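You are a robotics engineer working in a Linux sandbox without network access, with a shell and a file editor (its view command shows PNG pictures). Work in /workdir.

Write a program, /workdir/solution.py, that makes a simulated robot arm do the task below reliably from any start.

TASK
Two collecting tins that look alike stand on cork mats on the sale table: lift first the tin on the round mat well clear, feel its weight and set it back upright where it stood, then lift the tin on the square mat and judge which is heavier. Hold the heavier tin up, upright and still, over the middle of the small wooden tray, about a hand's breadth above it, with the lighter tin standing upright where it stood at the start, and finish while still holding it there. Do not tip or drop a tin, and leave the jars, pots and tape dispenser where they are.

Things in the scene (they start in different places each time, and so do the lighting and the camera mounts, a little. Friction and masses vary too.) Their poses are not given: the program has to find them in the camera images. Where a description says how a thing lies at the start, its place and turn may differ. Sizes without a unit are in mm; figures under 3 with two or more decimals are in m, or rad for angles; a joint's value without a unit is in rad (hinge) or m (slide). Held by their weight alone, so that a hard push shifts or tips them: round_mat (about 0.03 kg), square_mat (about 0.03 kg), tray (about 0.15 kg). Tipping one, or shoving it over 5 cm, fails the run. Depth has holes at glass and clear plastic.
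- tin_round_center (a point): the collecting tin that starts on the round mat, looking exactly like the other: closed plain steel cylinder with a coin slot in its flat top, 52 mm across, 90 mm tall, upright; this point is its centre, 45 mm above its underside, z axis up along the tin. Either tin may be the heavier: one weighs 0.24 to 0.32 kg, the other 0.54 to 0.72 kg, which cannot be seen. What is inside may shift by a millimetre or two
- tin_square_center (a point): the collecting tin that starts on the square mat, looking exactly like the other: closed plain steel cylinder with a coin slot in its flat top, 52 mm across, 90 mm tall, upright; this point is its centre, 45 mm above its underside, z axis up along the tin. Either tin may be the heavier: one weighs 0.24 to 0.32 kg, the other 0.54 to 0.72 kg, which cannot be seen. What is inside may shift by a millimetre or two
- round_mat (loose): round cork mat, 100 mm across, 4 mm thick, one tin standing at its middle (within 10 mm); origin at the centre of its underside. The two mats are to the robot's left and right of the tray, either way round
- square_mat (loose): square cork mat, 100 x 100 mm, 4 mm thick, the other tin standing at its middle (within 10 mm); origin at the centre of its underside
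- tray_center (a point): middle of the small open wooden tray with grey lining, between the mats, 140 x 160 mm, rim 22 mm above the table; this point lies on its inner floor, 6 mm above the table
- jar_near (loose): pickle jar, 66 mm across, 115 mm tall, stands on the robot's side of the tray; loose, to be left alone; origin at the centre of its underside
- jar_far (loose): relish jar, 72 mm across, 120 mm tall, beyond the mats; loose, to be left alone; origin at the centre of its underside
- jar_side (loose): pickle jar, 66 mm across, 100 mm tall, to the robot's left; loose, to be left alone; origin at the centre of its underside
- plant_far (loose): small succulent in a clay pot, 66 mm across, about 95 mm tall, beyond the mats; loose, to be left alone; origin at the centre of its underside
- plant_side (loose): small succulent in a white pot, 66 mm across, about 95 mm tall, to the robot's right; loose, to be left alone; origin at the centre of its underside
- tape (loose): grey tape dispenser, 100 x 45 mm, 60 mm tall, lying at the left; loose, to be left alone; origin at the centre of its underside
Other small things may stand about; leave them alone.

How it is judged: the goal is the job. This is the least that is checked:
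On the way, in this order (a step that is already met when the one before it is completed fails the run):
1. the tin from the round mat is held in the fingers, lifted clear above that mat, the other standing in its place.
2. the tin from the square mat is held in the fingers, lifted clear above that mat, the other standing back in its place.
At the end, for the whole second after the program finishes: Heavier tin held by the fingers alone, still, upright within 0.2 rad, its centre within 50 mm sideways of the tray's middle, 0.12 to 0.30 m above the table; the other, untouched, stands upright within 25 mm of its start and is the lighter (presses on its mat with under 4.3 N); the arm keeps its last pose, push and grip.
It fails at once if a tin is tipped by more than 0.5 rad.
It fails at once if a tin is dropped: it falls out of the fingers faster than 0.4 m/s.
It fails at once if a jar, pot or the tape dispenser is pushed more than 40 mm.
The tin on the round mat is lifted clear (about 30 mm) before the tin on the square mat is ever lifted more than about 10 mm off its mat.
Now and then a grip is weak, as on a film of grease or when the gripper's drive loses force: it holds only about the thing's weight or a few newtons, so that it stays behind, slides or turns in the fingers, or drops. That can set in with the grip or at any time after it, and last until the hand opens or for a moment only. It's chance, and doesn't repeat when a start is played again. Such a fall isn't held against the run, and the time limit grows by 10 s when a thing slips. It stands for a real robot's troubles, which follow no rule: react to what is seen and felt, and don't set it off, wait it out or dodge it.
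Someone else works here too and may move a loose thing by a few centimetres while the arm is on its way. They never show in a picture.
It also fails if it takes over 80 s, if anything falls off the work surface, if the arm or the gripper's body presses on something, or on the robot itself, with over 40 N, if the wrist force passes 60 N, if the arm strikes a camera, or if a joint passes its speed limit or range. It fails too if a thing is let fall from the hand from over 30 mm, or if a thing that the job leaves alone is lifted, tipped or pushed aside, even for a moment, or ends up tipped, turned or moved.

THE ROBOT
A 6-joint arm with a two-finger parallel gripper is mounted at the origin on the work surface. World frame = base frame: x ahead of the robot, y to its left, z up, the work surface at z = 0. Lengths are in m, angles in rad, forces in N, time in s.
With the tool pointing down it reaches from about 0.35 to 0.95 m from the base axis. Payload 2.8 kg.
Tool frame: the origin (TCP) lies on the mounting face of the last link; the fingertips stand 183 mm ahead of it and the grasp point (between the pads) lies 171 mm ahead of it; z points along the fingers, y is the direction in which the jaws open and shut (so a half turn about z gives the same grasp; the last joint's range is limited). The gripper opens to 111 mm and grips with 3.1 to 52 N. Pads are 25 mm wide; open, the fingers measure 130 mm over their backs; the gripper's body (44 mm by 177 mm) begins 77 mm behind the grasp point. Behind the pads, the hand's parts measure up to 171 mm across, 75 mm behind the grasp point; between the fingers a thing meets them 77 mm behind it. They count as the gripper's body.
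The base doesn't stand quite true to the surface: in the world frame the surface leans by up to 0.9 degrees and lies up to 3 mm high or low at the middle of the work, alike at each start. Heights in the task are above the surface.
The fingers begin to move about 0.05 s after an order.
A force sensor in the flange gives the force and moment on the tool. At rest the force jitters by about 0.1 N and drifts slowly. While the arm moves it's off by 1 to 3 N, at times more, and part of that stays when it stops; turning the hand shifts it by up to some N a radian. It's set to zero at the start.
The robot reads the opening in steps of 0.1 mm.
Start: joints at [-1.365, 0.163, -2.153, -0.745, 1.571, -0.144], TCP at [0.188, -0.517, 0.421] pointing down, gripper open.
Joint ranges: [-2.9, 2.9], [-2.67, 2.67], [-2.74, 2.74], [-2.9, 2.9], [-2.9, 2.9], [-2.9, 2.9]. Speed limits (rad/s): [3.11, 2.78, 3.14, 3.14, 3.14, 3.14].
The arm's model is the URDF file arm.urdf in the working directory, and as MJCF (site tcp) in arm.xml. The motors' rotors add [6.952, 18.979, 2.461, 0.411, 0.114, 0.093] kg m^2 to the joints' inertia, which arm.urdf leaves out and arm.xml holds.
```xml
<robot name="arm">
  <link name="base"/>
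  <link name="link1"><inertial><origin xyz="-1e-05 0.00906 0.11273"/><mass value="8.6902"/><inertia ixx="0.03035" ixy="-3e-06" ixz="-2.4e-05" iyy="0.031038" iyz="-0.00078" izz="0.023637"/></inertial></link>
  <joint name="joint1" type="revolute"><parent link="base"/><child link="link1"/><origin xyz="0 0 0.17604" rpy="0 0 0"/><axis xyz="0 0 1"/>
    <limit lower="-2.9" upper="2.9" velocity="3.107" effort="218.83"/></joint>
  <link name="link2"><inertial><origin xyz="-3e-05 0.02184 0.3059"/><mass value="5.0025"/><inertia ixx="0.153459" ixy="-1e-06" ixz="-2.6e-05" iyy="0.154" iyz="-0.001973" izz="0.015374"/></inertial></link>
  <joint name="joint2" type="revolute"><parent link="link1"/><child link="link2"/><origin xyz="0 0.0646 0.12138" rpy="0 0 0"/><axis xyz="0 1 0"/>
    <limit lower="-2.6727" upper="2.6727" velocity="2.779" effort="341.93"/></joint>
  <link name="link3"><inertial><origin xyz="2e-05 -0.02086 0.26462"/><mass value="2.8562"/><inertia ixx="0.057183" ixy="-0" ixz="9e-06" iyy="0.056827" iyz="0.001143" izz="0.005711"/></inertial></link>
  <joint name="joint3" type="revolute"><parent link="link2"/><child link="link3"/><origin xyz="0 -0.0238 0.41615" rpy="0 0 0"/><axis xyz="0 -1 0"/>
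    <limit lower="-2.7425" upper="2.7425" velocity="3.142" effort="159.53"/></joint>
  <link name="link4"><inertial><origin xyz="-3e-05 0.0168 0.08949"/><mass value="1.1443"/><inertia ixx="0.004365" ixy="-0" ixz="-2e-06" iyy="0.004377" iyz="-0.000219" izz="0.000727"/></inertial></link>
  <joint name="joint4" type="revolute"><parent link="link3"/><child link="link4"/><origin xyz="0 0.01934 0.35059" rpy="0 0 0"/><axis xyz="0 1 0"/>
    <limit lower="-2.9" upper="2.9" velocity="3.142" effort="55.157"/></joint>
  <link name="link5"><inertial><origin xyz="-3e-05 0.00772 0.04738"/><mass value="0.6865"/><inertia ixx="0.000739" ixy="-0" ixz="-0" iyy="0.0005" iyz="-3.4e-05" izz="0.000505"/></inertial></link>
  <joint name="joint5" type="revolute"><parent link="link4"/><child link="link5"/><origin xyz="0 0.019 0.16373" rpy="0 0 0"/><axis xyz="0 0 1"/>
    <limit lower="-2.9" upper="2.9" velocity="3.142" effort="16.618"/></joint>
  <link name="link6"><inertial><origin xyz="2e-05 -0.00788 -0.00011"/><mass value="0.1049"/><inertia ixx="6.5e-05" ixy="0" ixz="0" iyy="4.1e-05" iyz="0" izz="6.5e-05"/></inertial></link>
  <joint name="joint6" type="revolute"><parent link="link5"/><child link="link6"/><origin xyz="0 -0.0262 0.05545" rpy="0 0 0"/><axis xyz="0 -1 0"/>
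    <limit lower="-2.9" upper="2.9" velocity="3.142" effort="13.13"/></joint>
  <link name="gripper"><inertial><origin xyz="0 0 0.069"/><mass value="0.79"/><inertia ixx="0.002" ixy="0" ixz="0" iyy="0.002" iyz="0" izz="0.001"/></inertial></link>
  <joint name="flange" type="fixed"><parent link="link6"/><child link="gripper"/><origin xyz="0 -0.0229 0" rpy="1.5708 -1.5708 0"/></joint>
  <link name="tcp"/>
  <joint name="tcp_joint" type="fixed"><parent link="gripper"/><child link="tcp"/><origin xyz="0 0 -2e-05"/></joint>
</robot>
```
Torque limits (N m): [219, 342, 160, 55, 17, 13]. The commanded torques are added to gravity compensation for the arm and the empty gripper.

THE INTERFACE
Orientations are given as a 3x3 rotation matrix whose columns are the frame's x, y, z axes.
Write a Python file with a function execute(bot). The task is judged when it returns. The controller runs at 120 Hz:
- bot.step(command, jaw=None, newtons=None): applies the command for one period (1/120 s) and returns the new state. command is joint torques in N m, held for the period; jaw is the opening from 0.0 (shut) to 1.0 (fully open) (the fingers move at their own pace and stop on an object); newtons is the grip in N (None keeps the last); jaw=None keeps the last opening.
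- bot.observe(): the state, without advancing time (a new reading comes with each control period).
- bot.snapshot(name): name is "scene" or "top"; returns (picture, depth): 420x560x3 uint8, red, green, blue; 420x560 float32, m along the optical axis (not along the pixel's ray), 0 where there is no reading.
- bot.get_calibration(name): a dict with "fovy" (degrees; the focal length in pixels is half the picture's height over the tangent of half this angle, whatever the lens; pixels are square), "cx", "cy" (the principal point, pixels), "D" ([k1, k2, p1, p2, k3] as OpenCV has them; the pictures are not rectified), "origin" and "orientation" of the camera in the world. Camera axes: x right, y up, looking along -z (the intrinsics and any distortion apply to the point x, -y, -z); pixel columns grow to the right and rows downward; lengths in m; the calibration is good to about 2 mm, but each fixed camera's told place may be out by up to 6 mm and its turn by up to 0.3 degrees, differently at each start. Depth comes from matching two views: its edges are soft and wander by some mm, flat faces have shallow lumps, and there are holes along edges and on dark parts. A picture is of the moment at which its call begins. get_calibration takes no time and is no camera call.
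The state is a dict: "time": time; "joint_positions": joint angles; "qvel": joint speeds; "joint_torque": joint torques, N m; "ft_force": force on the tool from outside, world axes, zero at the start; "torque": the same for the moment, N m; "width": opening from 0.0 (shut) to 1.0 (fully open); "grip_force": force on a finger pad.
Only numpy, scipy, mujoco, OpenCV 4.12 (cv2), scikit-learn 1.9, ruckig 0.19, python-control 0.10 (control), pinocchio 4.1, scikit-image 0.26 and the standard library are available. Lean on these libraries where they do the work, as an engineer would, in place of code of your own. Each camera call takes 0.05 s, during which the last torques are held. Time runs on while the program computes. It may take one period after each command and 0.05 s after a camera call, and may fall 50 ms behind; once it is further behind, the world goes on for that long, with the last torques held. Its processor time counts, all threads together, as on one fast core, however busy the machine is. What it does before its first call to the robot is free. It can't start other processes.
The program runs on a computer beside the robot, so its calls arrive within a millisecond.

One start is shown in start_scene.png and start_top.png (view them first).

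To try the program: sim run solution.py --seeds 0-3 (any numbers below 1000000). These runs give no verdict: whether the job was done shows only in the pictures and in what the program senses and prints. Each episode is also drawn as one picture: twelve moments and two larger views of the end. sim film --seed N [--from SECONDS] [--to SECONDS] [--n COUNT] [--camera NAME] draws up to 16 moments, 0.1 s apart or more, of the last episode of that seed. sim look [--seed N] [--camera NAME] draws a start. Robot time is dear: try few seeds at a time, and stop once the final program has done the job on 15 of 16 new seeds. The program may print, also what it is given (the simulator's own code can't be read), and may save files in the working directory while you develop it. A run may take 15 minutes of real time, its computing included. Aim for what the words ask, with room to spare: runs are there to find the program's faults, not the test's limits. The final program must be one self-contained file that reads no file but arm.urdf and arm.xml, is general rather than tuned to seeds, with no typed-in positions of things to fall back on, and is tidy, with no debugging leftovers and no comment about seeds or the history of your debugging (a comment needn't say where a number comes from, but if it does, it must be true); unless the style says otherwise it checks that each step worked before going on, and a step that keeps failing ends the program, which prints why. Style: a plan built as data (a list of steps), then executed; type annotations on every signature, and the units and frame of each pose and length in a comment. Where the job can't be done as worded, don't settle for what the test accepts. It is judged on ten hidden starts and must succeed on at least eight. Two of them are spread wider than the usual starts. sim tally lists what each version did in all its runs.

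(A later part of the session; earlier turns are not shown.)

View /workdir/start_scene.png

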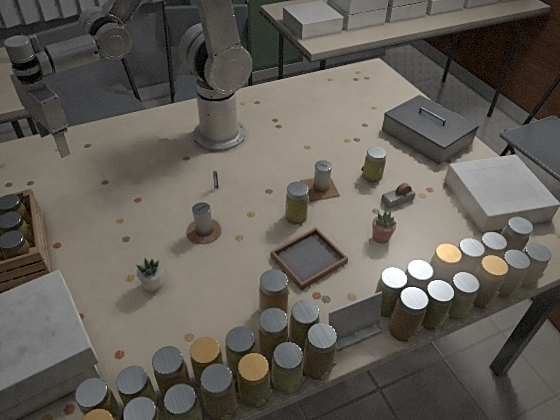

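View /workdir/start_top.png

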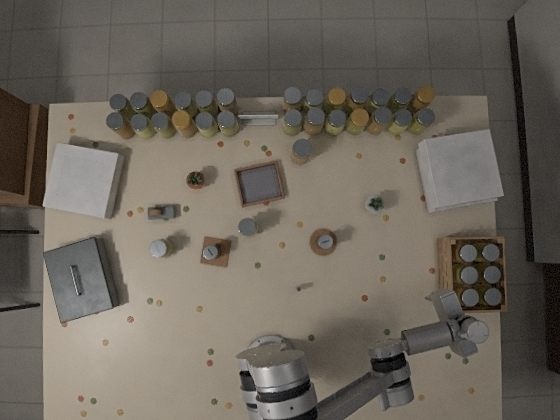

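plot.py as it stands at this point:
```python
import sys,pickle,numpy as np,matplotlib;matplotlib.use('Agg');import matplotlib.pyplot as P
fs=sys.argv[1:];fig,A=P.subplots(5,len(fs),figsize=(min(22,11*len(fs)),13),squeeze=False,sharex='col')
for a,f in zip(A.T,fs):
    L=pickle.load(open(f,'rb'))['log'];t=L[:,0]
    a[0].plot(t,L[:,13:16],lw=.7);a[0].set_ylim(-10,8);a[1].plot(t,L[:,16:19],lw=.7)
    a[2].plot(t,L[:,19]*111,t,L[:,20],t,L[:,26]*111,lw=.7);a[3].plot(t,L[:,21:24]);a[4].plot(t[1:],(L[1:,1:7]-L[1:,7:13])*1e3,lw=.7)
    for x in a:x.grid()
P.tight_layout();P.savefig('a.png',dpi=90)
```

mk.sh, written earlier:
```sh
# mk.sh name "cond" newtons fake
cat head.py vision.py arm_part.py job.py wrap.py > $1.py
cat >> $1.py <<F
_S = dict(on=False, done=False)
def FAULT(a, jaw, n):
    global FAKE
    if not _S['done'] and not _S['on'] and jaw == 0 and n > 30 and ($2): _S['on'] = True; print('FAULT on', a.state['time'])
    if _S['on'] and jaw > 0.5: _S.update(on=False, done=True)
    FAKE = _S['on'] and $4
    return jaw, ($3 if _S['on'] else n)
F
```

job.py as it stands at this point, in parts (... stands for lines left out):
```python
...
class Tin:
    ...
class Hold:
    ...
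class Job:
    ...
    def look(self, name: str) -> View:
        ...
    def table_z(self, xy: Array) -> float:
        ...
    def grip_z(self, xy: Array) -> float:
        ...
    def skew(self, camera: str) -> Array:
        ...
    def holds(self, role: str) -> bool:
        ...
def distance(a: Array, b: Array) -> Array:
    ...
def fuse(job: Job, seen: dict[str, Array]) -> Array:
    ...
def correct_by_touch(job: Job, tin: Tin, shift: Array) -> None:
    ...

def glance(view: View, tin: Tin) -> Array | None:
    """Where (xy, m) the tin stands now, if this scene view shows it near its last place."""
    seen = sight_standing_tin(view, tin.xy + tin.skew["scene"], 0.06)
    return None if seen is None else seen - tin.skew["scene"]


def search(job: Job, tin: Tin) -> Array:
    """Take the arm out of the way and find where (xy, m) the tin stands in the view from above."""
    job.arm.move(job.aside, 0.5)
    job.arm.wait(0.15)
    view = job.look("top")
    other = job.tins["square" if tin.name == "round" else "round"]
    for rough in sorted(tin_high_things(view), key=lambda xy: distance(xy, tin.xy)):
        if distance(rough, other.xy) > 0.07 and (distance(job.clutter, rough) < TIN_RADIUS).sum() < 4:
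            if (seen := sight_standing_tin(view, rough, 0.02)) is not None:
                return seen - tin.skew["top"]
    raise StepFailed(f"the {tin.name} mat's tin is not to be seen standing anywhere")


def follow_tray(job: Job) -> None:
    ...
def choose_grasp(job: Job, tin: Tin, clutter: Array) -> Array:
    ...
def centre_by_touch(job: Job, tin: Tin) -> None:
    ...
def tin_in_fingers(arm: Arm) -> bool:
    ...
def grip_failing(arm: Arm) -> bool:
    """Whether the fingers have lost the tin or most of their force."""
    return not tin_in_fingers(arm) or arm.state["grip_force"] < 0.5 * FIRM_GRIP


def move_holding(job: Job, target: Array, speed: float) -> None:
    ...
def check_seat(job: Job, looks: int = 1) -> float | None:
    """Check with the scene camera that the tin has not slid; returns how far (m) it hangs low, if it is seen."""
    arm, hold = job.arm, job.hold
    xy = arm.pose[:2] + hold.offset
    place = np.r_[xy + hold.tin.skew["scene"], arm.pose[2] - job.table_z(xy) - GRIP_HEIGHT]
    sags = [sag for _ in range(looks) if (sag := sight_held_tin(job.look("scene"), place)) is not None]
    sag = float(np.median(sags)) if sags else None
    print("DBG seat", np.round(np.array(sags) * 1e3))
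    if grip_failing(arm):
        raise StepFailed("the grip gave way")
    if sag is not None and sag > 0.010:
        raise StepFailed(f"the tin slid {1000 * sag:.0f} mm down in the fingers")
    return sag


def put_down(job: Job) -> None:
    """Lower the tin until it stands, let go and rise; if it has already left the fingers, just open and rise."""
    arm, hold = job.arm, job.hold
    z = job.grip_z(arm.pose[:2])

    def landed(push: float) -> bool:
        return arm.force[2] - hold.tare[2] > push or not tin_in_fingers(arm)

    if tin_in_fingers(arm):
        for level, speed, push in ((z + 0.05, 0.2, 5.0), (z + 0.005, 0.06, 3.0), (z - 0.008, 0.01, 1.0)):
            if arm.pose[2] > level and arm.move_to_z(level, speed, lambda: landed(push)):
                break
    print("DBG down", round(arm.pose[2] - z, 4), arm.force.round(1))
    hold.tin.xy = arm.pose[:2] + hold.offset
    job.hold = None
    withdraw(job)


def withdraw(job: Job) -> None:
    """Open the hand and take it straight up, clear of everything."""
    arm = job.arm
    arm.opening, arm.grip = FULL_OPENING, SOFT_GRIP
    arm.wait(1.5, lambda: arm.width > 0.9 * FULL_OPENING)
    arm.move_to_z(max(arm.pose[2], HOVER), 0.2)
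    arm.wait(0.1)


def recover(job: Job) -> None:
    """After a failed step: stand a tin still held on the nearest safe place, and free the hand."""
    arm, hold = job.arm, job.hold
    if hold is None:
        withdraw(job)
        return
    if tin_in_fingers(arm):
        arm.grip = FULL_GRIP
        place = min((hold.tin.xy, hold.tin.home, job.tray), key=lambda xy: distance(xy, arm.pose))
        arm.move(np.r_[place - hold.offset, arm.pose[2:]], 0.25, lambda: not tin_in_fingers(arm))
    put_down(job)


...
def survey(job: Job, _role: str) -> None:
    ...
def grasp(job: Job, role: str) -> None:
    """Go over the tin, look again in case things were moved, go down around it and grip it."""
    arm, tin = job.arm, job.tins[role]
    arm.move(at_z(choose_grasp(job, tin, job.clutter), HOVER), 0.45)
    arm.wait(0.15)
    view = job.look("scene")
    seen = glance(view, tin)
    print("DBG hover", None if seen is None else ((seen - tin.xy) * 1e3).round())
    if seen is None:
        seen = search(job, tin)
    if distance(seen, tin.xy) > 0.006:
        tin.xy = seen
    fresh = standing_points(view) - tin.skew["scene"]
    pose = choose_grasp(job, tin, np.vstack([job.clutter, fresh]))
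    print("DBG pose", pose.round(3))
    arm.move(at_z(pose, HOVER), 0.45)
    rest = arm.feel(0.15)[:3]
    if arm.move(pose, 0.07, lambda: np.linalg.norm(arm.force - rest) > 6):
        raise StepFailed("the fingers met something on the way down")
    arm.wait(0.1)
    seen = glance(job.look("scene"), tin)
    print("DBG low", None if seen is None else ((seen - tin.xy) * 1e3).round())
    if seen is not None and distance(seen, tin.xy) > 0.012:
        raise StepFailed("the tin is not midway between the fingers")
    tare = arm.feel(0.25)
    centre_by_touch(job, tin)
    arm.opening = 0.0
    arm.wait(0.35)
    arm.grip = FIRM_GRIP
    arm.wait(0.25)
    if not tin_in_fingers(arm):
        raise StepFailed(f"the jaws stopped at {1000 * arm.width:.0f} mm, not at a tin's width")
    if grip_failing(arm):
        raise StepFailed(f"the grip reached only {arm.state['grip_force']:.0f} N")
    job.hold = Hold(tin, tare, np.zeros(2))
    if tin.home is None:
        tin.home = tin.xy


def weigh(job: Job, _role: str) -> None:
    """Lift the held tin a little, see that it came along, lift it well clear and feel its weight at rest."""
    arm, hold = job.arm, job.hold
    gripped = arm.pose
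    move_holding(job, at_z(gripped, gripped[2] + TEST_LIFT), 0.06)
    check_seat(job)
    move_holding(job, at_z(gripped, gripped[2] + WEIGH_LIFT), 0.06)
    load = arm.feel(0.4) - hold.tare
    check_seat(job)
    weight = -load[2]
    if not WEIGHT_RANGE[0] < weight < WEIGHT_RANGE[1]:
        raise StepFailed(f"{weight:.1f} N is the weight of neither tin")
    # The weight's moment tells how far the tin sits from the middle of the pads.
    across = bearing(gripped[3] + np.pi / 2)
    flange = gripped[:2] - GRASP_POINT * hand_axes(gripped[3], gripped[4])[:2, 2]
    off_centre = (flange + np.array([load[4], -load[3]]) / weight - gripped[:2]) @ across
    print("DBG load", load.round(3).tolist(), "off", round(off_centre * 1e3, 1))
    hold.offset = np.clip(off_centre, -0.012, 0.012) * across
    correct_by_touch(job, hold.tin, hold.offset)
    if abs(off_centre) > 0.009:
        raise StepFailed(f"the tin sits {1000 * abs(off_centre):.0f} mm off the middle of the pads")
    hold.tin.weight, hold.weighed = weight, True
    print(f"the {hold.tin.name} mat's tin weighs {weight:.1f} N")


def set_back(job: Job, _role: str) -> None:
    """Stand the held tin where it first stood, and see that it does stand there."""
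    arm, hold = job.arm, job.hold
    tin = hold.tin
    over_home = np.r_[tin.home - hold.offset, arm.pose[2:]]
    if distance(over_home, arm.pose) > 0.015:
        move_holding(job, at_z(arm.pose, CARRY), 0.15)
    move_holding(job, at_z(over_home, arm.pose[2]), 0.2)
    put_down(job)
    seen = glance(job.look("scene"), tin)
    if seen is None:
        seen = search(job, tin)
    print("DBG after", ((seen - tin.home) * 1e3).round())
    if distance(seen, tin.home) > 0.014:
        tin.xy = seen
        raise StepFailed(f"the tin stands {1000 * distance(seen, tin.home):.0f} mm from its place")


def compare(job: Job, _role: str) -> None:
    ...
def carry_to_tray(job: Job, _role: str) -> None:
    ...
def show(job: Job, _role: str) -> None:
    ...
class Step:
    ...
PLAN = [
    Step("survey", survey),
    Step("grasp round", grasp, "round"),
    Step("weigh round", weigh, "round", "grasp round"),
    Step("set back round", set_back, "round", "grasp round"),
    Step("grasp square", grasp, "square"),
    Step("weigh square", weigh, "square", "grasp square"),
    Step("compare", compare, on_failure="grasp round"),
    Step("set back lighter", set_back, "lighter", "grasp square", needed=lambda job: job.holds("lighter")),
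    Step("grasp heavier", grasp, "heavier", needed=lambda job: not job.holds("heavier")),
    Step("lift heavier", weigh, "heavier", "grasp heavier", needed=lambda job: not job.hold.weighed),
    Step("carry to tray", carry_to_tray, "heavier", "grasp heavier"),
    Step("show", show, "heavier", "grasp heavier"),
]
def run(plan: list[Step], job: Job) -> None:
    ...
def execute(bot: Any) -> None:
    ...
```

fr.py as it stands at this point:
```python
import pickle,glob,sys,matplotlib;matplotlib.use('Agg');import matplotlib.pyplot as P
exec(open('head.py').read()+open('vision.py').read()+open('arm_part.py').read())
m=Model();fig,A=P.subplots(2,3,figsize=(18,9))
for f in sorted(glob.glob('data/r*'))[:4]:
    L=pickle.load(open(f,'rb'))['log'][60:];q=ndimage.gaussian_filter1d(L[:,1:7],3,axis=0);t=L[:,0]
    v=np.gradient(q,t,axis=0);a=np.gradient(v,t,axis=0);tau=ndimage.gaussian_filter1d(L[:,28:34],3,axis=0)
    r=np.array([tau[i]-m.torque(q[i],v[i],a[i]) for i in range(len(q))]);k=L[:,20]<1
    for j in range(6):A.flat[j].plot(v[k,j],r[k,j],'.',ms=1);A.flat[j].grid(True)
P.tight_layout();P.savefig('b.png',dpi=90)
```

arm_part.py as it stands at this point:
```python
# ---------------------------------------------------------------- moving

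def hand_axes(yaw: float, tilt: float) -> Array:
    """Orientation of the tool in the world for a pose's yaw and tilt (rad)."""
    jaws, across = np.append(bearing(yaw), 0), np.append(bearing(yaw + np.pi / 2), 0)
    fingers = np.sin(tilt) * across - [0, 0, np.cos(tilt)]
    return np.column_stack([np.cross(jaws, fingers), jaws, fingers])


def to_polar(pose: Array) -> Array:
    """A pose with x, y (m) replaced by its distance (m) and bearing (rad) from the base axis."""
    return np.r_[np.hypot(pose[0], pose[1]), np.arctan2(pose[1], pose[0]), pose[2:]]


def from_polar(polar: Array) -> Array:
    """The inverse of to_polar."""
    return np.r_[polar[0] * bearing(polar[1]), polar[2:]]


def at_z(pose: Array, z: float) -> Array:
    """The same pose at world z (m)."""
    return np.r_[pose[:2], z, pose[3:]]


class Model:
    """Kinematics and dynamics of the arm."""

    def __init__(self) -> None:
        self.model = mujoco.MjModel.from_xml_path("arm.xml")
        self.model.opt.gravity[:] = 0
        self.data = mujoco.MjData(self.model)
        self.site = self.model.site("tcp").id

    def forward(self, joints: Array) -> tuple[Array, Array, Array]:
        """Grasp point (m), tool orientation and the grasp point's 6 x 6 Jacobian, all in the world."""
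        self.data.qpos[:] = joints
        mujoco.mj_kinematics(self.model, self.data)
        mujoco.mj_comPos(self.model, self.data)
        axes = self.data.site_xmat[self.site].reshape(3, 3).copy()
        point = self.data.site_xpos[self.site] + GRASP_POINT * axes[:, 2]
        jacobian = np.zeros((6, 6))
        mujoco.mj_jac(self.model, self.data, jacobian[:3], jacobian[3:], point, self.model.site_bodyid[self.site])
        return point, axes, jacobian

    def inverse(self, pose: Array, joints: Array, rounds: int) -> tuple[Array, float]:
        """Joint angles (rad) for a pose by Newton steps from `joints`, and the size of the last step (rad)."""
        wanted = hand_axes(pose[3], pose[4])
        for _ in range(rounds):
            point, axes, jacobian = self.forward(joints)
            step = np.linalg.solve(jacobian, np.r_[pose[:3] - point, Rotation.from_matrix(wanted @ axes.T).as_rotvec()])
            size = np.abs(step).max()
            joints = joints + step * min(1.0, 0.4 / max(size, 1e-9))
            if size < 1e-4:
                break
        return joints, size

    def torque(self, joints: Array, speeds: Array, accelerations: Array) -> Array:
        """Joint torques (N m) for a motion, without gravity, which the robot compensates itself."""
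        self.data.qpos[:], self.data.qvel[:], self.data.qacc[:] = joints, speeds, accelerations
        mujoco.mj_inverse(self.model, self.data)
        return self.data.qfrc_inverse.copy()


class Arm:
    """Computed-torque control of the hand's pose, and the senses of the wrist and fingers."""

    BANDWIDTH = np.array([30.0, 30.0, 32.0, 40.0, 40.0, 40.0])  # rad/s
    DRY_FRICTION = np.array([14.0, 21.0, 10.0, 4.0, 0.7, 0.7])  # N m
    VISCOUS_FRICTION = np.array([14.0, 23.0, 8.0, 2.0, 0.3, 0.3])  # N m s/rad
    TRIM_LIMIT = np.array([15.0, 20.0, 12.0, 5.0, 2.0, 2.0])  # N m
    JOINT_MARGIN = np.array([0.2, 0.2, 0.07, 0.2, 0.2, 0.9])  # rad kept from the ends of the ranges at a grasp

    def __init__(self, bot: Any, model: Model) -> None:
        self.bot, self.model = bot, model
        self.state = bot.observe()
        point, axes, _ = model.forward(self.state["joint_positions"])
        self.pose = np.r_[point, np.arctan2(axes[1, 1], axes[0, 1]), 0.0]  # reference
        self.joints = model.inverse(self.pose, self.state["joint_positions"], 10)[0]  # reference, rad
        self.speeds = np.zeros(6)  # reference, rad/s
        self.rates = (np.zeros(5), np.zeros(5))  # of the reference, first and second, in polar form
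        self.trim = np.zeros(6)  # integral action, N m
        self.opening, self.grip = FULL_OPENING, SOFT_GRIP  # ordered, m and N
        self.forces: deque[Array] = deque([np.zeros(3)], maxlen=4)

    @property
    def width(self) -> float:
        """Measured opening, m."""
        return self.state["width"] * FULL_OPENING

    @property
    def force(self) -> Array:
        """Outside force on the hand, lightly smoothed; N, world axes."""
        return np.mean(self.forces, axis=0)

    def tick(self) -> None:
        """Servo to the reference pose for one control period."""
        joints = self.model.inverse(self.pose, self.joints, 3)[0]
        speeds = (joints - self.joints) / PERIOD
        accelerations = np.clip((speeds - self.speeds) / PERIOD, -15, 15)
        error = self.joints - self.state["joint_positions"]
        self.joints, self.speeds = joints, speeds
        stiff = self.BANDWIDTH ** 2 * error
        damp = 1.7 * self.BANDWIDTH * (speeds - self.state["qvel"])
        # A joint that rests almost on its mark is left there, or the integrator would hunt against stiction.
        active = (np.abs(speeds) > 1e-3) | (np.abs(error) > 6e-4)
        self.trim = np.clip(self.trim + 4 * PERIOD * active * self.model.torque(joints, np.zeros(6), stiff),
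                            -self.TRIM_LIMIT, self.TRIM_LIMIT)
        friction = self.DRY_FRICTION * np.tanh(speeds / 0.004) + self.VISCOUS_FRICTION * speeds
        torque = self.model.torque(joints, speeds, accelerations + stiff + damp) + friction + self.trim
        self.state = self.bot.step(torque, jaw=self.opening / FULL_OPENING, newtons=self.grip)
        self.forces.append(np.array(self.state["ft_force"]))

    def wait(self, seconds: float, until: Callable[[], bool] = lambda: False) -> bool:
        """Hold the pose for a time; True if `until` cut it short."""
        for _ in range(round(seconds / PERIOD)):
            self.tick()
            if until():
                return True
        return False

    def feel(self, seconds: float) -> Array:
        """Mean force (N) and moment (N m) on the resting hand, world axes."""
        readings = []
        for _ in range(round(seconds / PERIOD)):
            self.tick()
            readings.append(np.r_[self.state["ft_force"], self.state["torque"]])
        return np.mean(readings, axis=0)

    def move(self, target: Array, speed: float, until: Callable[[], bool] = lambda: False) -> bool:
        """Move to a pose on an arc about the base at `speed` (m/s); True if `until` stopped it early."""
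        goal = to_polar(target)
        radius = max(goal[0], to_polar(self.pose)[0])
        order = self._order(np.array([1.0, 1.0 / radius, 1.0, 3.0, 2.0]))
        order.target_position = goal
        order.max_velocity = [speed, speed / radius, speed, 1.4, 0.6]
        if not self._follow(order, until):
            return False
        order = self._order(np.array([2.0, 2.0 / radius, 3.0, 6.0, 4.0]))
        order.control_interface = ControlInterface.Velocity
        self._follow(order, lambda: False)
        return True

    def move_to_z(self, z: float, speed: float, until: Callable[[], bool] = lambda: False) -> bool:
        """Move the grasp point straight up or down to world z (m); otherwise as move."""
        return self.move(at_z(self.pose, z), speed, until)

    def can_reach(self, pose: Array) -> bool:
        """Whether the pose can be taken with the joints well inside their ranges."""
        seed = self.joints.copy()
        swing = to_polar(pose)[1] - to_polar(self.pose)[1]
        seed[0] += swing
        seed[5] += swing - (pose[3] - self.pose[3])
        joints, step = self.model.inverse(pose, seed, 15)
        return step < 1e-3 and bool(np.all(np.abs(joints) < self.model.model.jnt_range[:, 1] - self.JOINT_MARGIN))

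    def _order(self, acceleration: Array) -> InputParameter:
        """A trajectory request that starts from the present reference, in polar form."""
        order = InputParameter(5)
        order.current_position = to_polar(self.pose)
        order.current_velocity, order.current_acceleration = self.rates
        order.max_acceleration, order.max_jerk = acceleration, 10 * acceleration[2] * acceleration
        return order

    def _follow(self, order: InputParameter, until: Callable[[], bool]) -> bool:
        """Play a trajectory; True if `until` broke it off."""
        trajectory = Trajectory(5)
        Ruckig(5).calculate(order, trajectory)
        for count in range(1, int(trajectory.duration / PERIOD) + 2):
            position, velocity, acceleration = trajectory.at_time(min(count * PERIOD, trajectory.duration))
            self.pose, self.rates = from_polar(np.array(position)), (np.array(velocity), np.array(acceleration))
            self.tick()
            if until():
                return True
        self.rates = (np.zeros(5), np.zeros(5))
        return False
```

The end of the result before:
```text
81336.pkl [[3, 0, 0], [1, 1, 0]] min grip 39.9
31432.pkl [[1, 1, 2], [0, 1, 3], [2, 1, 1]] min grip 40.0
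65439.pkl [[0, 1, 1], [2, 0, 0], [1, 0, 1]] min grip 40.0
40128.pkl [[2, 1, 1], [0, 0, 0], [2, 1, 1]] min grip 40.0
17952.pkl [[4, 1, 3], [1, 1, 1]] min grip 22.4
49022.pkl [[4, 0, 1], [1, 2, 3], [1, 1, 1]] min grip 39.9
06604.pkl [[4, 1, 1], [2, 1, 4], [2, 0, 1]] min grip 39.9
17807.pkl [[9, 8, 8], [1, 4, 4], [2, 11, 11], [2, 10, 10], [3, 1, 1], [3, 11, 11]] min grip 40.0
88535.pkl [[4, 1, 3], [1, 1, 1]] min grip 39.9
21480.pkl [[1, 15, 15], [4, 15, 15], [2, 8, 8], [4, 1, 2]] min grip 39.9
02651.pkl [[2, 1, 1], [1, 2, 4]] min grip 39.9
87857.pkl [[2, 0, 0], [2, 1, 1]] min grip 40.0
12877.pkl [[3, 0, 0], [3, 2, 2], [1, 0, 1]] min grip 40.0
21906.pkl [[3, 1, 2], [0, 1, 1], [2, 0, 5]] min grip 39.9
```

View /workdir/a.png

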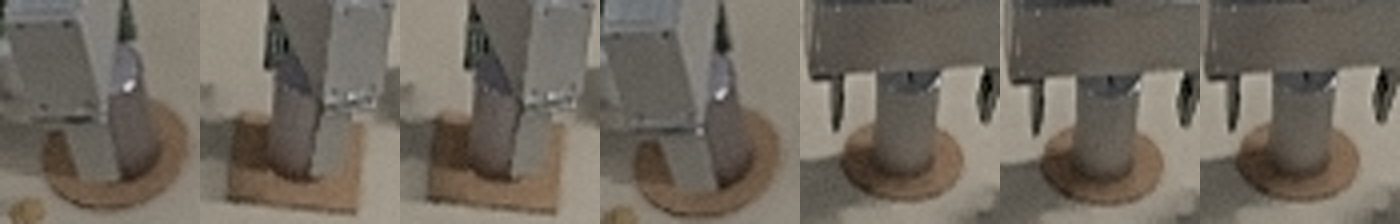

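```bash
cd /workdir; python - <<'E'
s=open('job.py').read()
s=s.replace('''    seen = glance(job.look("scene"), tin)
    print("DBG low", None if seen is None else ((seen - tin.xy) * 1e3).round())
    if seen is not None and distance(seen, tin.xy) > 0.012:
        raise StepFailed("the tin is not midway between the fingers")
''','''    if has_moved(tin, view, job.look("scene")):
        raise StepFailed("the tin was moved while the hand went down")
''')
s=s.replace('''def search(''','''def has_moved(tin: Tin, earlier: View, later: View) -> bool:
    """Whether two scene views show the tin in different places; by depth alone, as the hand may hide its outline."""
    places = level_places(np.append(tin.xy + tin.skew["scene"], MAT_THICKNESS), 0.06, 0.004)
    (was, was_score), (now, now_score) = match_tin(earlier, places), match_tin(later, places)
    return min(was_score, now_score) > 0.3 and distance(was, now) > 0.012


def search(''')
open('job.py','w').write(s)
import pickle,numpy as np,glob
for f in glob.glob('data/r*'):
    L=pickle.load(open(f,'rb'))['log'];k=(L[:,27]==40)&(L[:,20]<36)&(np.roll(L[:,27],10)==40)
    if k.any():print(f,L[k,0][[0,-1]],k.sum(),L[k,20][::max(1,k.sum()//12)].round(1),L[k,23][[0,-1]].round(3),L[-1,0])
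E
sh mk.sh fb "a.pose[2]>.2 and abs(a.rates[0][1])>.3" 3.1 False; sh mk.sh fc "a.pose[2]>.2 and abs(a.rates[0][1])>.3" 4.2 False;  sim run fb.py --seeds 10-11 | grep -v seat; sim run fc.py --seeds 12-13| grep -v seat
```

```text
data/r9041765439.pkl [6.55   6.8083] 32 [23.6 23.6 23.7 23.7 23.7 23.7 23.7 23.7 23.7 23.7 23.7 23.7 23.7 23.7
 23.7 23.7] [0.06  0.061] 36.8
data/r9068117952.pkl [8.1667 8.175 ] 2 [29.2 22.4] [0.119 0.119] 25.325
data/r9172317807.pkl [41.1917 41.35  ] 20 [5.6 5.6 5.6 5.6 5.6 5.6 5.6 5.6 5.6 5.6 5.6 5.6 5.6 5.6 5.6 5.6 5.6 5.6
 5.6 5.6] [0.058 0.058] 55.1667
data/r9152206604.pkl [19.55   19.7083] 20 [17.  17.1 17.1 17.1 17.2 17.2 17.2 17.2 17.2 17.2 17.2 17.2 17.2 17.2
 17.2 17.2 17.2 17.2 17.2 17.2] [0.058 0.058] 33.4
seed 10: ran (40.92 s, 0.07 s of it while the program computed)
  peaks (forces smoothed over 0.04 s; joint_speed as a share of its limit): {'wrist_N': 8.04, 'joint_speed': 0.45}
  printed:
    round mat's tin at [0.382 0.204], square mat's at [ 0.458 -0.323], tray at [0.627 0.078]
    DBG hover [0. 0.]
    DBG pose [ 0.382  0.204  0.06  -2.094  0.   ]
    DBG touch 5.3
    DBG load [0.243, -0.448, -3.523, 0.018, -0.014, 0.02] off -0.9
    the round mat's tin weighs 3.5 N
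    DBG down -0.0004 [-3.5 -3.2  8.4]
    DBG after [1. 1.]
    DBG hover [0. 0.]
    DBG pose [ 0.454 -0.327  0.057 -1.046  0.   ]
    DBG touch 4.8
    DBG load [0.137, -0.028, -7.046, 0.018, -0.007, 0.003] off -2.1
    the square mat's tin weighs 7.0 N
    the square mat's tin is the heavier
    FAULT on 23.6
    23.8 s, step 'carry to tray' failed: the grip gave way
    DBG down 0.1543 [ 1.6 -2.4 -0.2]
    DBG hover None
    27.8 s, step 'grasp heavier' failed: the square mat's tin is not to be seen standing anywhere
    DBG hover None
    31.7 s, step 'grasp heavier' failed: the square mat's tin is not to be seen standing anywhere
    DBG hover None
    35.6 s, step 'grasp heavier' failed: the square mat's tin is not to be seen standing anywhere
    DBG hover None
    39.5 s, step 'grasp heavier' failed: the square mat's tin is not to be seen standing anywhere
    giving up: step 'grasp heavier' failed 4 times, last because the square mat's tin is not to be seen standing anywhere
    LOG data/r9343076615.pkl
seed 11: ran (38.98 s, 0.08 s of it while the program computed)
  peaks (forces smoothed over 0.04 s; joint_speed as a share of its limit): {'wrist_N': 7.91, 'joint_speed': 0.45}
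  printed:
    round mat's tin at [0.439 0.163], square mat's at [ 0.445 -0.314], tray at [0.683 0.018]
    DBG hover [ 1. -0.]
    DBG pose [ 0.439  0.163  0.06  -2.094  0.   ]
    DBG touch -6.3
    DBG load [-0.043, -0.279, -2.884, 0.007, 0.009, -0.003] off 3.9
    the round mat's tin weighs 2.9 N
    DBG down -0.0 [-0.7 -0.4  5.5]
    DBG after [-1. -1.]
    DBG hover [-1.  0.]
    DBG pose [ 0.451 -0.311  0.058 -1.046  0.   ]
    DBG load [-0.356, 0.211, -6.904, 0.01, -0.024, 0.003] off -3.8
    the square mat's tin weighs 6.9 N
    the square mat's tin is the heavier
    FAULT on 23.7
    23.9 s, step 'carry to tray' failed: the grip gave way
    DBG down 0.1524 [1.9 1.6 0.3]
    DBG hover None
    27.8 s, step 'grasp heavier' failed: the square mat's tin is not to be seen standing anywhere
    DBG hover None
    31.0 s, step 'grasp heavier' failed: the square mat's tin is not to be seen standing anywhere
    DBG hover None
    34.3 s, step 'grasp heavier' failed: the square mat's tin is not to be seen standing anywhere
    DBG hover None
    37.6 s, step 'grasp heavier' failed: the square mat's tin is not to be seen standing anywhere
    giving up: step 'grasp heavier' failed 4 times, last because the square mat's tin is not to be seen standing anywhere
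    LOG data/r9339263143.pkl
seed 10 drawn, picture: /workdir/pics/film_24_10.png
seed 11 drawn, picture: /workdir/pics/film_24_11.png
2 run
seed 12: ran (59.27 s, 0.12 s of it while the program computed)
  peaks (forces smoothed over 0.04 s; joint_speed as a share of its limit): {'wrist_N': 8.75, 'joint_speed': 0.36}
  printed:
    round mat's tin at [ 0.38 -0.19], square mat's at [0.526 0.384], tray at [ 0.668 -0.022]
    DBG hover [0. 0.]
    DBG pose [ 0.38  -0.19   0.057 -1.745  0.   ]
    DBG touch 4.1
    DBG load [0.194, -0.137, -6.037, 0.001, -0.005, -0.005] off -0.9
    the round mat's tin weighs 6.0 N
    DBG down -0.0005 [-3.8  3.2  9. ]
    DBG after [ 1. -0.]
    DBG hover [0. 0.]
    DBG pose [ 0.525  0.38   0.061 -2.268  0.   ]
    DBG touch -1.0
    19.2 s, step 'grasp square' failed: the grip reached only 17 N
    DBG hover [-1. -1.]
    DBG pose [ 0.525  0.381  0.061 -2.268  0.   ]
    DBG load [0.049, 0.176, -3.335, -0.028, 0.012, 0.006] off -2.7
    the square mat's tin weighs 3.3 N
    the round mat's tin is the heavier
    DBG down -0.0 [-1.4 -1.8  3.5]
    DBG after [-1. -1.]
    DBG hover [1. 0.]
    DBG pose [ 0.379 -0.194  0.057 -1.745  0.   ]
    DBG load [0.096, 0.078, -6.208, -0.012, 0.005, 0.001] off 0.5
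    the round mat's tin weighs 6.2 N
    FAULT on 41.5583
    41.7 s, step 'carry to tray' failed: the grip gave way
    DBG down -0.0003 [-0.5  2.5  5.9]
    DBG hover [1. 0.]
    DBG pose [ 0.379 -0.194  0.057 -1.745  0.   ]
    DBG load [0.088, -0.186, -6.648, -0.013, 0.012, -0.002] off 1.4
    the round mat's tin weighs 6.6 N
    done at 57.9 s: holding the round mat's tin over the tray
    LOG data/r9415829257.pkl
seed 13: ran (62.13 s, 0.07 s of it while the program computed)
  peaks (forces smoothed over 0.04 s; joint_speed as a share of its limit): {'wrist_N': 11.99, 'joint_speed': 0.33}; upsets: ['tray was moved 32 mm at 22.8 s']
  printed:
    round mat's tin at [ 0.469 -0.251], square mat's at [0.504 0.26 ], tray at [0.705 0.076]
    DBG hover [1. 0.]
    DBG pose [ 0.469 -0.251  0.057 -1.745  0.   ]
    DBG touch 5.4
    DBG load [-0.177, 0.005, -7.227, -0.009, -0.073, 0.001] off -10.2
    8.5 s, step 'weigh round' failed: the tin sits 10 mm off the middle of the pads
    DBG down 0.0004 [-1.3 -0.3  5.3]
    DBG hover [0. 1.]
    DBG pose [ 0.458 -0.255  0.057 -1.745  0.   ]
    DBG load [-0.101, 0.239, -7.244, 0.005, -0.004, -0.008] off -0.5
    the round mat's tin weighs 7.2 N
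    DBG down 0.004 [ 2.8 -0.6  3.1]
    DBG after [ 1. -0.]
    DBG hover [-1.  1.]
    DBG pose [ 0.492  0.257  0.061 -2.094  0.   ]
    DBG touch -2.8
    DBG load [-0.012, -0.279, -3.303, -0.004, -0.02, 0.008] off -5.8
    the square mat's tin weighs 3.3 N
    the round mat's tin is the heavier
    DBG down 0.0004 [-1.7 -2.6  7. ]
    DBG after [-2.  1.]
    DBG hover [0. 0.]
    DBG pose [ 0.458 -0.255  0.057 -1.745  0.   ]
    DBG load [0.094, 0.079, -7.015, 0.004, -0.002, -0.001] off -0.2
    the round mat's tin weighs 7.0 N
    FAULT on 44.4
    44.6 s, step 'carry to tray' failed: the grip gave way
    DBG down 0.0024 [-0.7 -1.7  3.6]
    DBG hover [-2.  1.]
    DBG pose [ 0.457 -0.255  0.057 -1.745  0.   ]
    DBG load [-0.135, -0.172, -7.234, -0.006, -0.015, 0.005] off -2.2
    the round mat's tin weighs 7.2 N
    done at 60.8 s: holding the round mat's tin over the tray
    LOG data/r9425153031.pkl
seed 12 drawn, picture: /workdir/pics/film_26_12.png
seed 13 drawn, picture: /workdir/pics/film_26_13.png
2 run
```

```bash
cd /workdir; sim film --seed 10 --from 23.4 --to 24.9 --n 16; python plot.py data/r9343076615.pkl data/r9415829257.pkl
```

View /workdir/pics/film_24_11.png

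View /workdir/a.png

```text
picture: /workdir/pics/part_0_10.png
```

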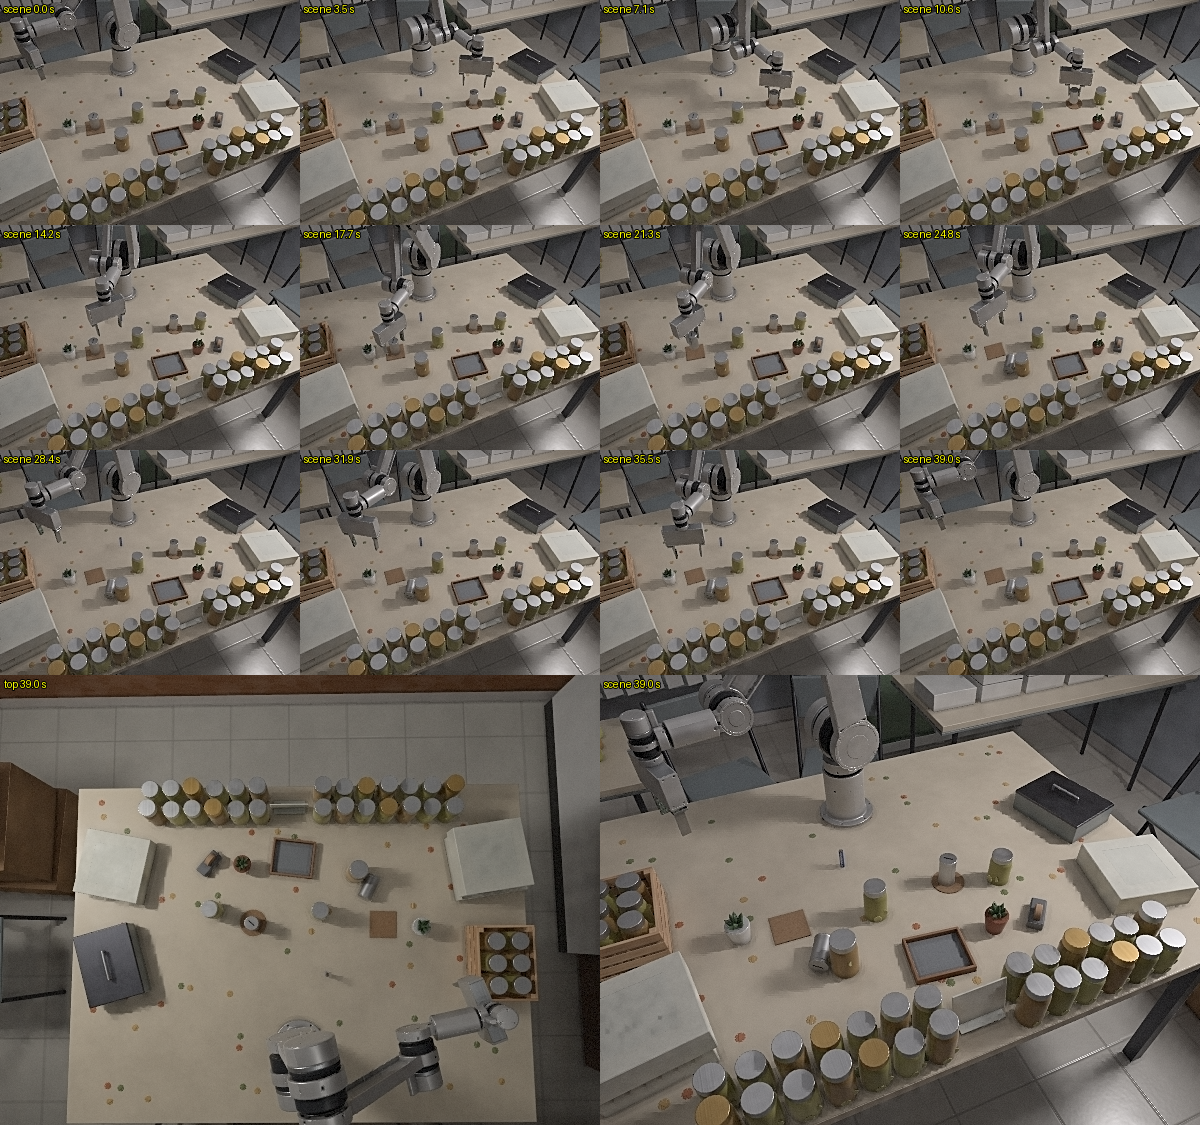

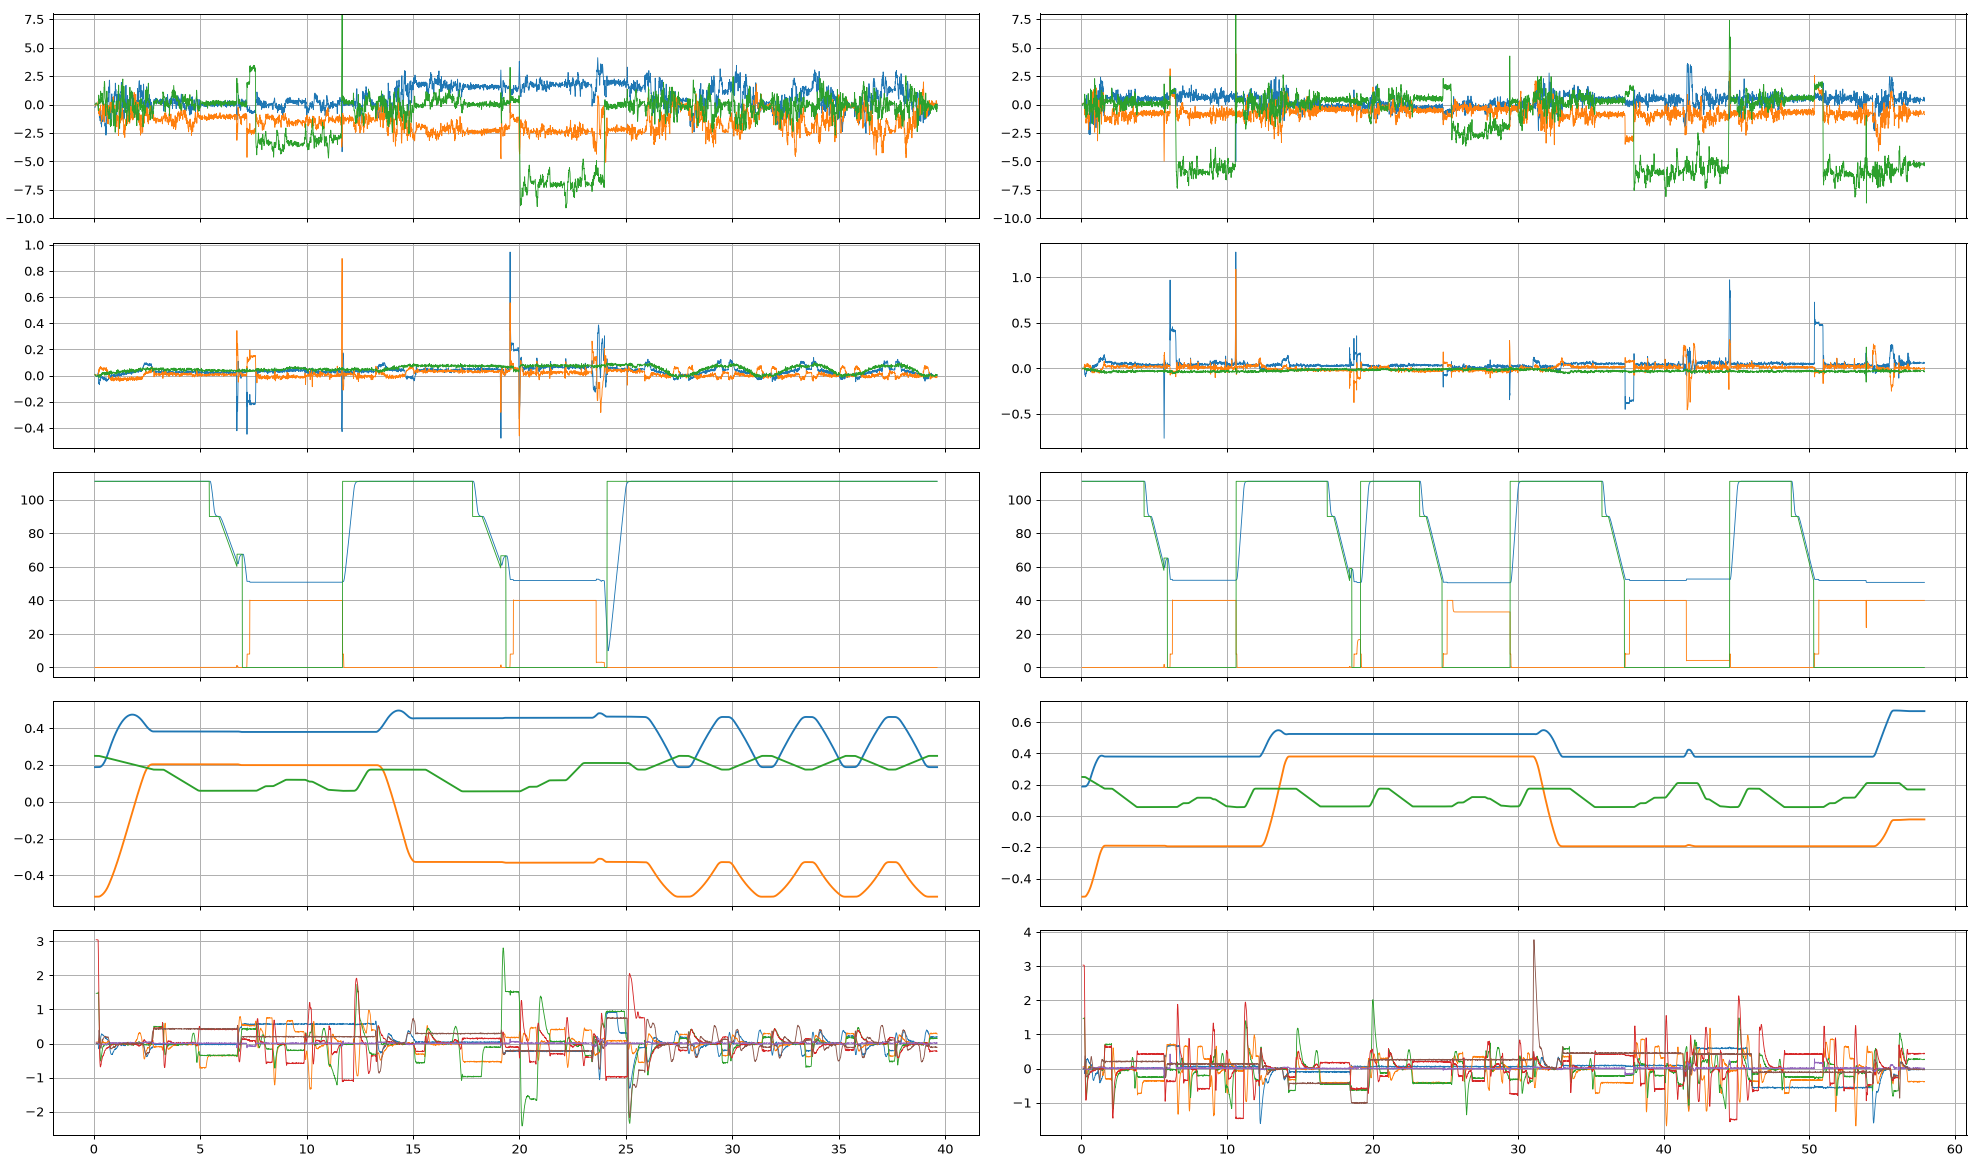

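```bash
cd /workdir; python - <<'E'
s=open('arm_part.py').read()
s=s.replace('''    def move(self, target: Array, speed: float, until: Callable[[], bool] = lambda: False) -> bool:
        """Move to a pose on an arc about the base at `speed` (m/s); True if `until` stopped it early."""''','''    def move(self, target: Array, speed: float, until: Callable[[], bool] = lambda: False,
             acceleration: float = 1.0) -> bool:
        """Move to a pose on an arc about the base (m/s, m/s^2); True if `until` stopped it early."""''')
s=s.replace("self._order(np.array([1.0, 1.0 / radius, 1.0, 3.0, 2.0]))","self._order(acceleration * np.array([1.0, 1.0 / radius, 1.0, 3.0, 2.0]))")
s=s.replace('''    def move_to_z(self, z: float, speed: float, until: Callable[[], bool] = lambda: False) -> bool:
        """Move the grasp point straight up or down to world z (m); otherwise as move."""
        return self.move(at_z(self.pose, z), speed, until)

''','')
s=s.replace('''maxlen=4)
''','''maxlen=4)  # latest readings, N
        self.pad_forces: deque[float] = deque([0.0], maxlen=5)  # latest readings, N
''').replace('''        self.forces.append(np.array(self.state["ft_force"]))
''','''        self.forces.append(np.array(self.state["ft_force"]))
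        self.pad_forces.append(self.state["grip_force"])
''')
open('arm_part.py','w').write(s)
s=open('job.py').read()
s=s.replace('''    return not tin_in_fingers(arm) or arm.state["grip_force"] < 0.5 * FIRM_GRIP''','''    return not tin_in_fingers(arm) or max(arm.pad_forces) < 0.3 * FIRM_GRIP''')
s=s.replace('''    if grip_failing(arm):
        raise StepFailed(f"the grip reached only {arm.state['grip_force']:.0f} N")
''','')
s=s.replace('''    move_holding(job, at_z(gripped, gripped[2] + TEST_LIFT), 0.06)
''','''    # The pad force can read low while the tin still stands, so it is judged only after this first short lift.
    arm.move(at_z(gripped, gripped[2] + TEST_LIFT), 0.06, lambda: not tin_in_fingers(arm))
    arm.wait(0.1)
''')
s=s.replace('''        for level, speed, push in ((z + 0.05, 0.2, 5.0), (z + 0.005, 0.06, 3.0), (z - 0.008, 0.01, 1.0)):
            if arm.pose[2] > level and arm.move_to_z(level, speed, lambda: landed(push)):
                break''','''        # Quickly while even a tin that has slid to the fingertips is in the air, then ever more gently.
        for level, speed, push in ((z + 0.05, 0.4, 9.0), (z + 0.005, 0.06, 3.0), (z - 0.008, 0.01, 1.0)):
            if arm.pose[2] > level + 0.015 * (speed > 0.1) and arm.move(at_z(arm.pose, level), speed, lambda: landed(push), 2.0):
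                break''')
s=s.replace(" + 0.015 * (speed > 0.1)","")
s=s.replace("arm.move_to_z(max(arm.pose[2], HOVER), 0.2)","arm.move(at_z(arm.pose, max(arm.pose[2], HOVER)), 0.2)")
s=s.replace("arm.pose[2:]], 0.25, lambda: not tin_in_fingers(arm))","arm.pose[2:]], 0.4, lambda: not tin_in_fingers(arm), 2.0)")
s=s.replace("np.clip(off_centre, -0.012, 0.012)","np.clip(off_centre, -0.02, 0.02)")
open('job.py','w').write(s)
E
sh mk.sh fb "a.pose[2]>.2 and abs(a.rates[0][1])>.3" 3.6 False
sh mk.sh fc "a.pose[2]<.18 and a.pose[0]>.6 and a.pose[2]>.15" 3.1 True
sh mk.sh fd "a.pose[2]>.115" 3.1 True
sim run fb.py --seeds 10 | grep -v seat; sim run fc.py --seeds 11;  sim run fd.py --seeds 5
```

```text
seed 10: ran (40.18 s, 0.07 s of it while the program computed)
  peaks (forces smoothed over 0.04 s; joint_speed as a share of its limit): {'wrist_N': 10.15, 'joint_speed': 0.46}
  printed:
    round mat's tin at [0.382 0.204], square mat's at [ 0.458 -0.323], tray at [0.627 0.078]
    DBG hover [0. 0.]
    DBG pose [ 0.382  0.204  0.06  -2.094  0.   ]
    DBG touch 5.3
    DBG load [0.221, -0.364, -3.481, 0.016, -0.015, 0.014] off -1.3
    the round mat's tin weighs 3.5 N
    DBG down -0.0004 [-3.6 -3.2  8.1]
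    DBG after [0. 2.]
    DBG hover [0. 0.]
    DBG pose [ 0.454 -0.327  0.057 -1.046  0.   ]
    DBG touch 5.1
    DBG load [0.151, -0.011, -7.11, 0.021, -0.006, 0.004] off -2.2
    the square mat's tin weighs 7.1 N
    the square mat's tin is the heavier
    FAULT on 23.2833
    23.5 s, step 'carry to tray' failed: the grip gave way
    DBG down 0.0223 [1.4 0.7 2. ]
    DBG hover [3. 2.]
    DBG pose [ 0.454 -0.333  0.057 -1.046  0.   ]
    DBG load [0.041, -0.137, -6.766, -0.011, 0.028, -0.001] off 4.5
    the square mat's tin weighs 6.8 N
    done at 38.9 s: holding the square mat's tin over the tray
    LOG data/r9528926101.pkl
seed 10 drawn, picture: /workdir/pics/film_27_10.png
1 run
seed 11: ran (40.62 s, 0.06 s of it while the program computed)
  peaks (forces smoothed over 0.04 s; joint_speed as a share of its limit): {'wrist_N': 8.54, 'joint_speed': 0.45}
  printed:
    round mat's tin at [0.439 0.163], square mat's at [ 0.445 -0.314], tray at [0.683 0.018]
    DBG hover [ 0. -1.]
    DBG pose [ 0.439  0.163  0.06  -2.094  0.   ]
    DBG touch -6.3
    DBG seat [-1.]
    DBG seat [0.]
    DBG load [-0.245, -0.339, -2.993, 0.009, 0.008, -0.004] off 3.8
    the round mat's tin weighs 3.0 N
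    DBG down -0.0 [-0.8 -0.6  6.1]
    DBG after [-1. -1.]
    DBG hover [-1.  0.]
    DBG pose [ 0.451 -0.311  0.058 -1.046  0.   ]
    DBG seat [1.]
    DBG seat [1.]
    DBG load [0.332, 0.617, -6.726, 0.007, -0.025, 0.002] off -3.8
    the square mat's tin weighs 6.7 N
    the square mat's tin is the heavier
    DBG seat [1.]
    DBG seat [-3.]
    FAULT on 25.95
    26.2 s, step 'show' failed: the tin slipped out of the fingers
    DBG down 0.108 [ 2.   1.9 -0.6]
    DBG hover [ 8. -8.]
    DBG pose [ 0.7    0.01   0.061 -2.094  0.   ]
    DBG touch -1.9
    DBG seat [0.]
    DBG seat [2.]
    DBG load [0.1, 0.408, -7.164, 0.024, 0.027, 0.005] off 4.9
    the square mat's tin weighs 7.2 N
    DBG seat [3.]
    DBG seat [-1.]
    DBG seat [2. 2. 2.]
    DBG seat [2. 3. 2.]
    done at 39.3 s: holding the square mat's tin over the tray
    LOG data/r9579430439.pkl
seed 11 drawn, picture: /workdir/pics/film_28_11.png
1 run
seed 5: ran (38.15 s, 0.08 s of it while the program computed)
  peaks (forces smoothed over 0.04 s; joint_speed as a share of its limit): {'wrist_N': 8.2, 'joint_speed': 0.33}
  printed:
    round mat's tin at [ 0.483 -0.36 ], square mat's at [0.429 0.163], tray at [0.681 0.002]
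    DBG hover [-0.  1.]
    DBG pose [ 0.483 -0.36   0.058 -1.57   0.   ]
    DBG seat [1.]
    FAULT on 7.725
    DBG seat [2.]
    DBG load [0.083, 0.407, -7.517, 0.004, -0.01, -0.012] off -1.3
    the round mat's tin weighs 7.5 N
    DBG down 0.0323 [-1.6  0.3  1.8]
    DBG after [ 0. -1.]
    DBG hover [-1.  0.]
    DBG pose [ 0.428  0.163  0.059 -2.094  0.   ]
    DBG touch -4.1
    DBG seat [-1.]
    DBG seat [-1.]
    DBG load [0.017, -0.177, -3.161, -0.025, -0.004, 0.003] off -4.9
    the square mat's tin weighs 3.2 N
    the round mat's tin is the heavier
    DBG down -0.0003 [-4.4 -2.6  8.1]
    DBG after [-1. -2.]
    DBG hover [ 1. -0.]
    DBG pose [ 0.481 -0.36   0.058 -1.57   0.   ]
    DBG seat [2.]
    DBG seat [2.]
    DBG load [0.031, 0.135, -7.583, -0.017, 0.003, -0.002] off 0.4
    the round mat's tin weighs 7.6 N
    DBG seat [2.]
    DBG seat [2.]
    DBG seat [1. 1. 2.]
    DBG seat [1. 2. 2.]
    done at 36.9 s: holding the round mat's tin over the tray
    LOG data/r9621678009.pkl
seed 5 drawn, picture: /workdir/pics/film_29_5.png
1 run
```

```bash
cd /workdir; cat > lean.py <<'E'
def sight_lean(view: View, place: Array) -> float | None:
    """How far (rad) the tin at `place` ([x, y, height], m) leans away from a slanting camera, if its side shows."""
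    facing, _ = aspect(view, place)
    front = place[:2] + TIN_RADIUS * bearing(facing + np.linspace(-0.4, 0.4, 7))
    heights = np.repeat(np.linspace(0.018, 0.072, 13)[:, None], len(front), axis=1)
    gap = view.gap(np.broadcast_to(front, (*heights.shape, 2)), place[2] + heights)
    on_tin = np.abs(gap) < 0.025
    if on_tin.mean() < 0.8:
        return None
    ray = np.append(front[3], place[2] + TIN_HEIGHT / 2) - view.camera.origin
    level_per_depth = np.linalg.norm(ray[:2]) / (ray @ view.camera.axes[:, 2])
    return float(np.polyfit(heights[on_tin], gap[on_tin], 1)[0] * level_per_depth)


E
cat > t4.py <<'E'
import pickle,glob,sys
exec(open('head.py').read()+open('vision.py').read()+open('lean.py').read())
for f in sorted(glob.glob('data/r*')):
    d=pickle.load(open(f,'rb'));cam=None;L=d['log'];out=[]
    for t,n,(im,dp),pose in d['snaps']:
        if n!='scene':continue
        if cam is None: cam=Camera(d['cal'][n],dp);continue
        i=min(np.searchsorted(L[:,0],t),len(L)-1)
        if L[i,26]>0 or not .16<pose[2]<.18: continue
        v=View(cam,im,dp);r,s=match_tin(v,level_places(np.r_[pose[:2],pose[2]-.056-cam.table_z(pose[:2])],.03,.004))
        l=sight_lean(v,r);out.append(np.nan if l is None else l)
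    print(f[-9:],np.round(out,2),np.round(np.median(out),2) if out else '')
E
python t4.py
```

```text
81336.pkl [0.01 0.05] 0.03
31432.pkl [-0.03 -0.08] -0.06
65439.pkl [-0.08 -0.03] -0.06
40128.pkl [-0.03 -0.01 -0.05 -0.01] -0.02
17952.pkl [-0.11 -0.11] -0.11
49022.pkl [0.09 0.06] 0.08
06604.pkl [ 0.03  0.07 -0.04  0.04  0.04  0.08  0.02] 0.04
17807.pkl [  nan -0.25 -0.29 -0.33   nan -0.25 -0.19] nan
88535.pkl [-0.11 -0.07 -0.08 -0.12 -0.16 -0.09 -0.11] -0.11
21480.pkl [-0.03 -0.04 -0.02 -0.01 -0.14 -0.04  0.01] -0.03
63143.pkl [] 
76615.pkl [] 
29257.pkl [-0.04 -0.02  0.01 -0.05  0.03 -0.03 -0.04] -0.03
53031.pkl [-0.05 -0.13 -0.03 -0.01 -0.02 -0.08 -0.04] -0.04
26101.pkl [-0.03 -0.01  0.02 -0.03 -0.02 -0.09 -0.09] -0.03
30439.pkl [-0.02 -0.1   0.03 -0.08 -0.06  0.01  0.02] -0.02
78009.pkl [-0.01  0.01 -0.02  0.   -0.05  0.01 -0.05] -0.01
```

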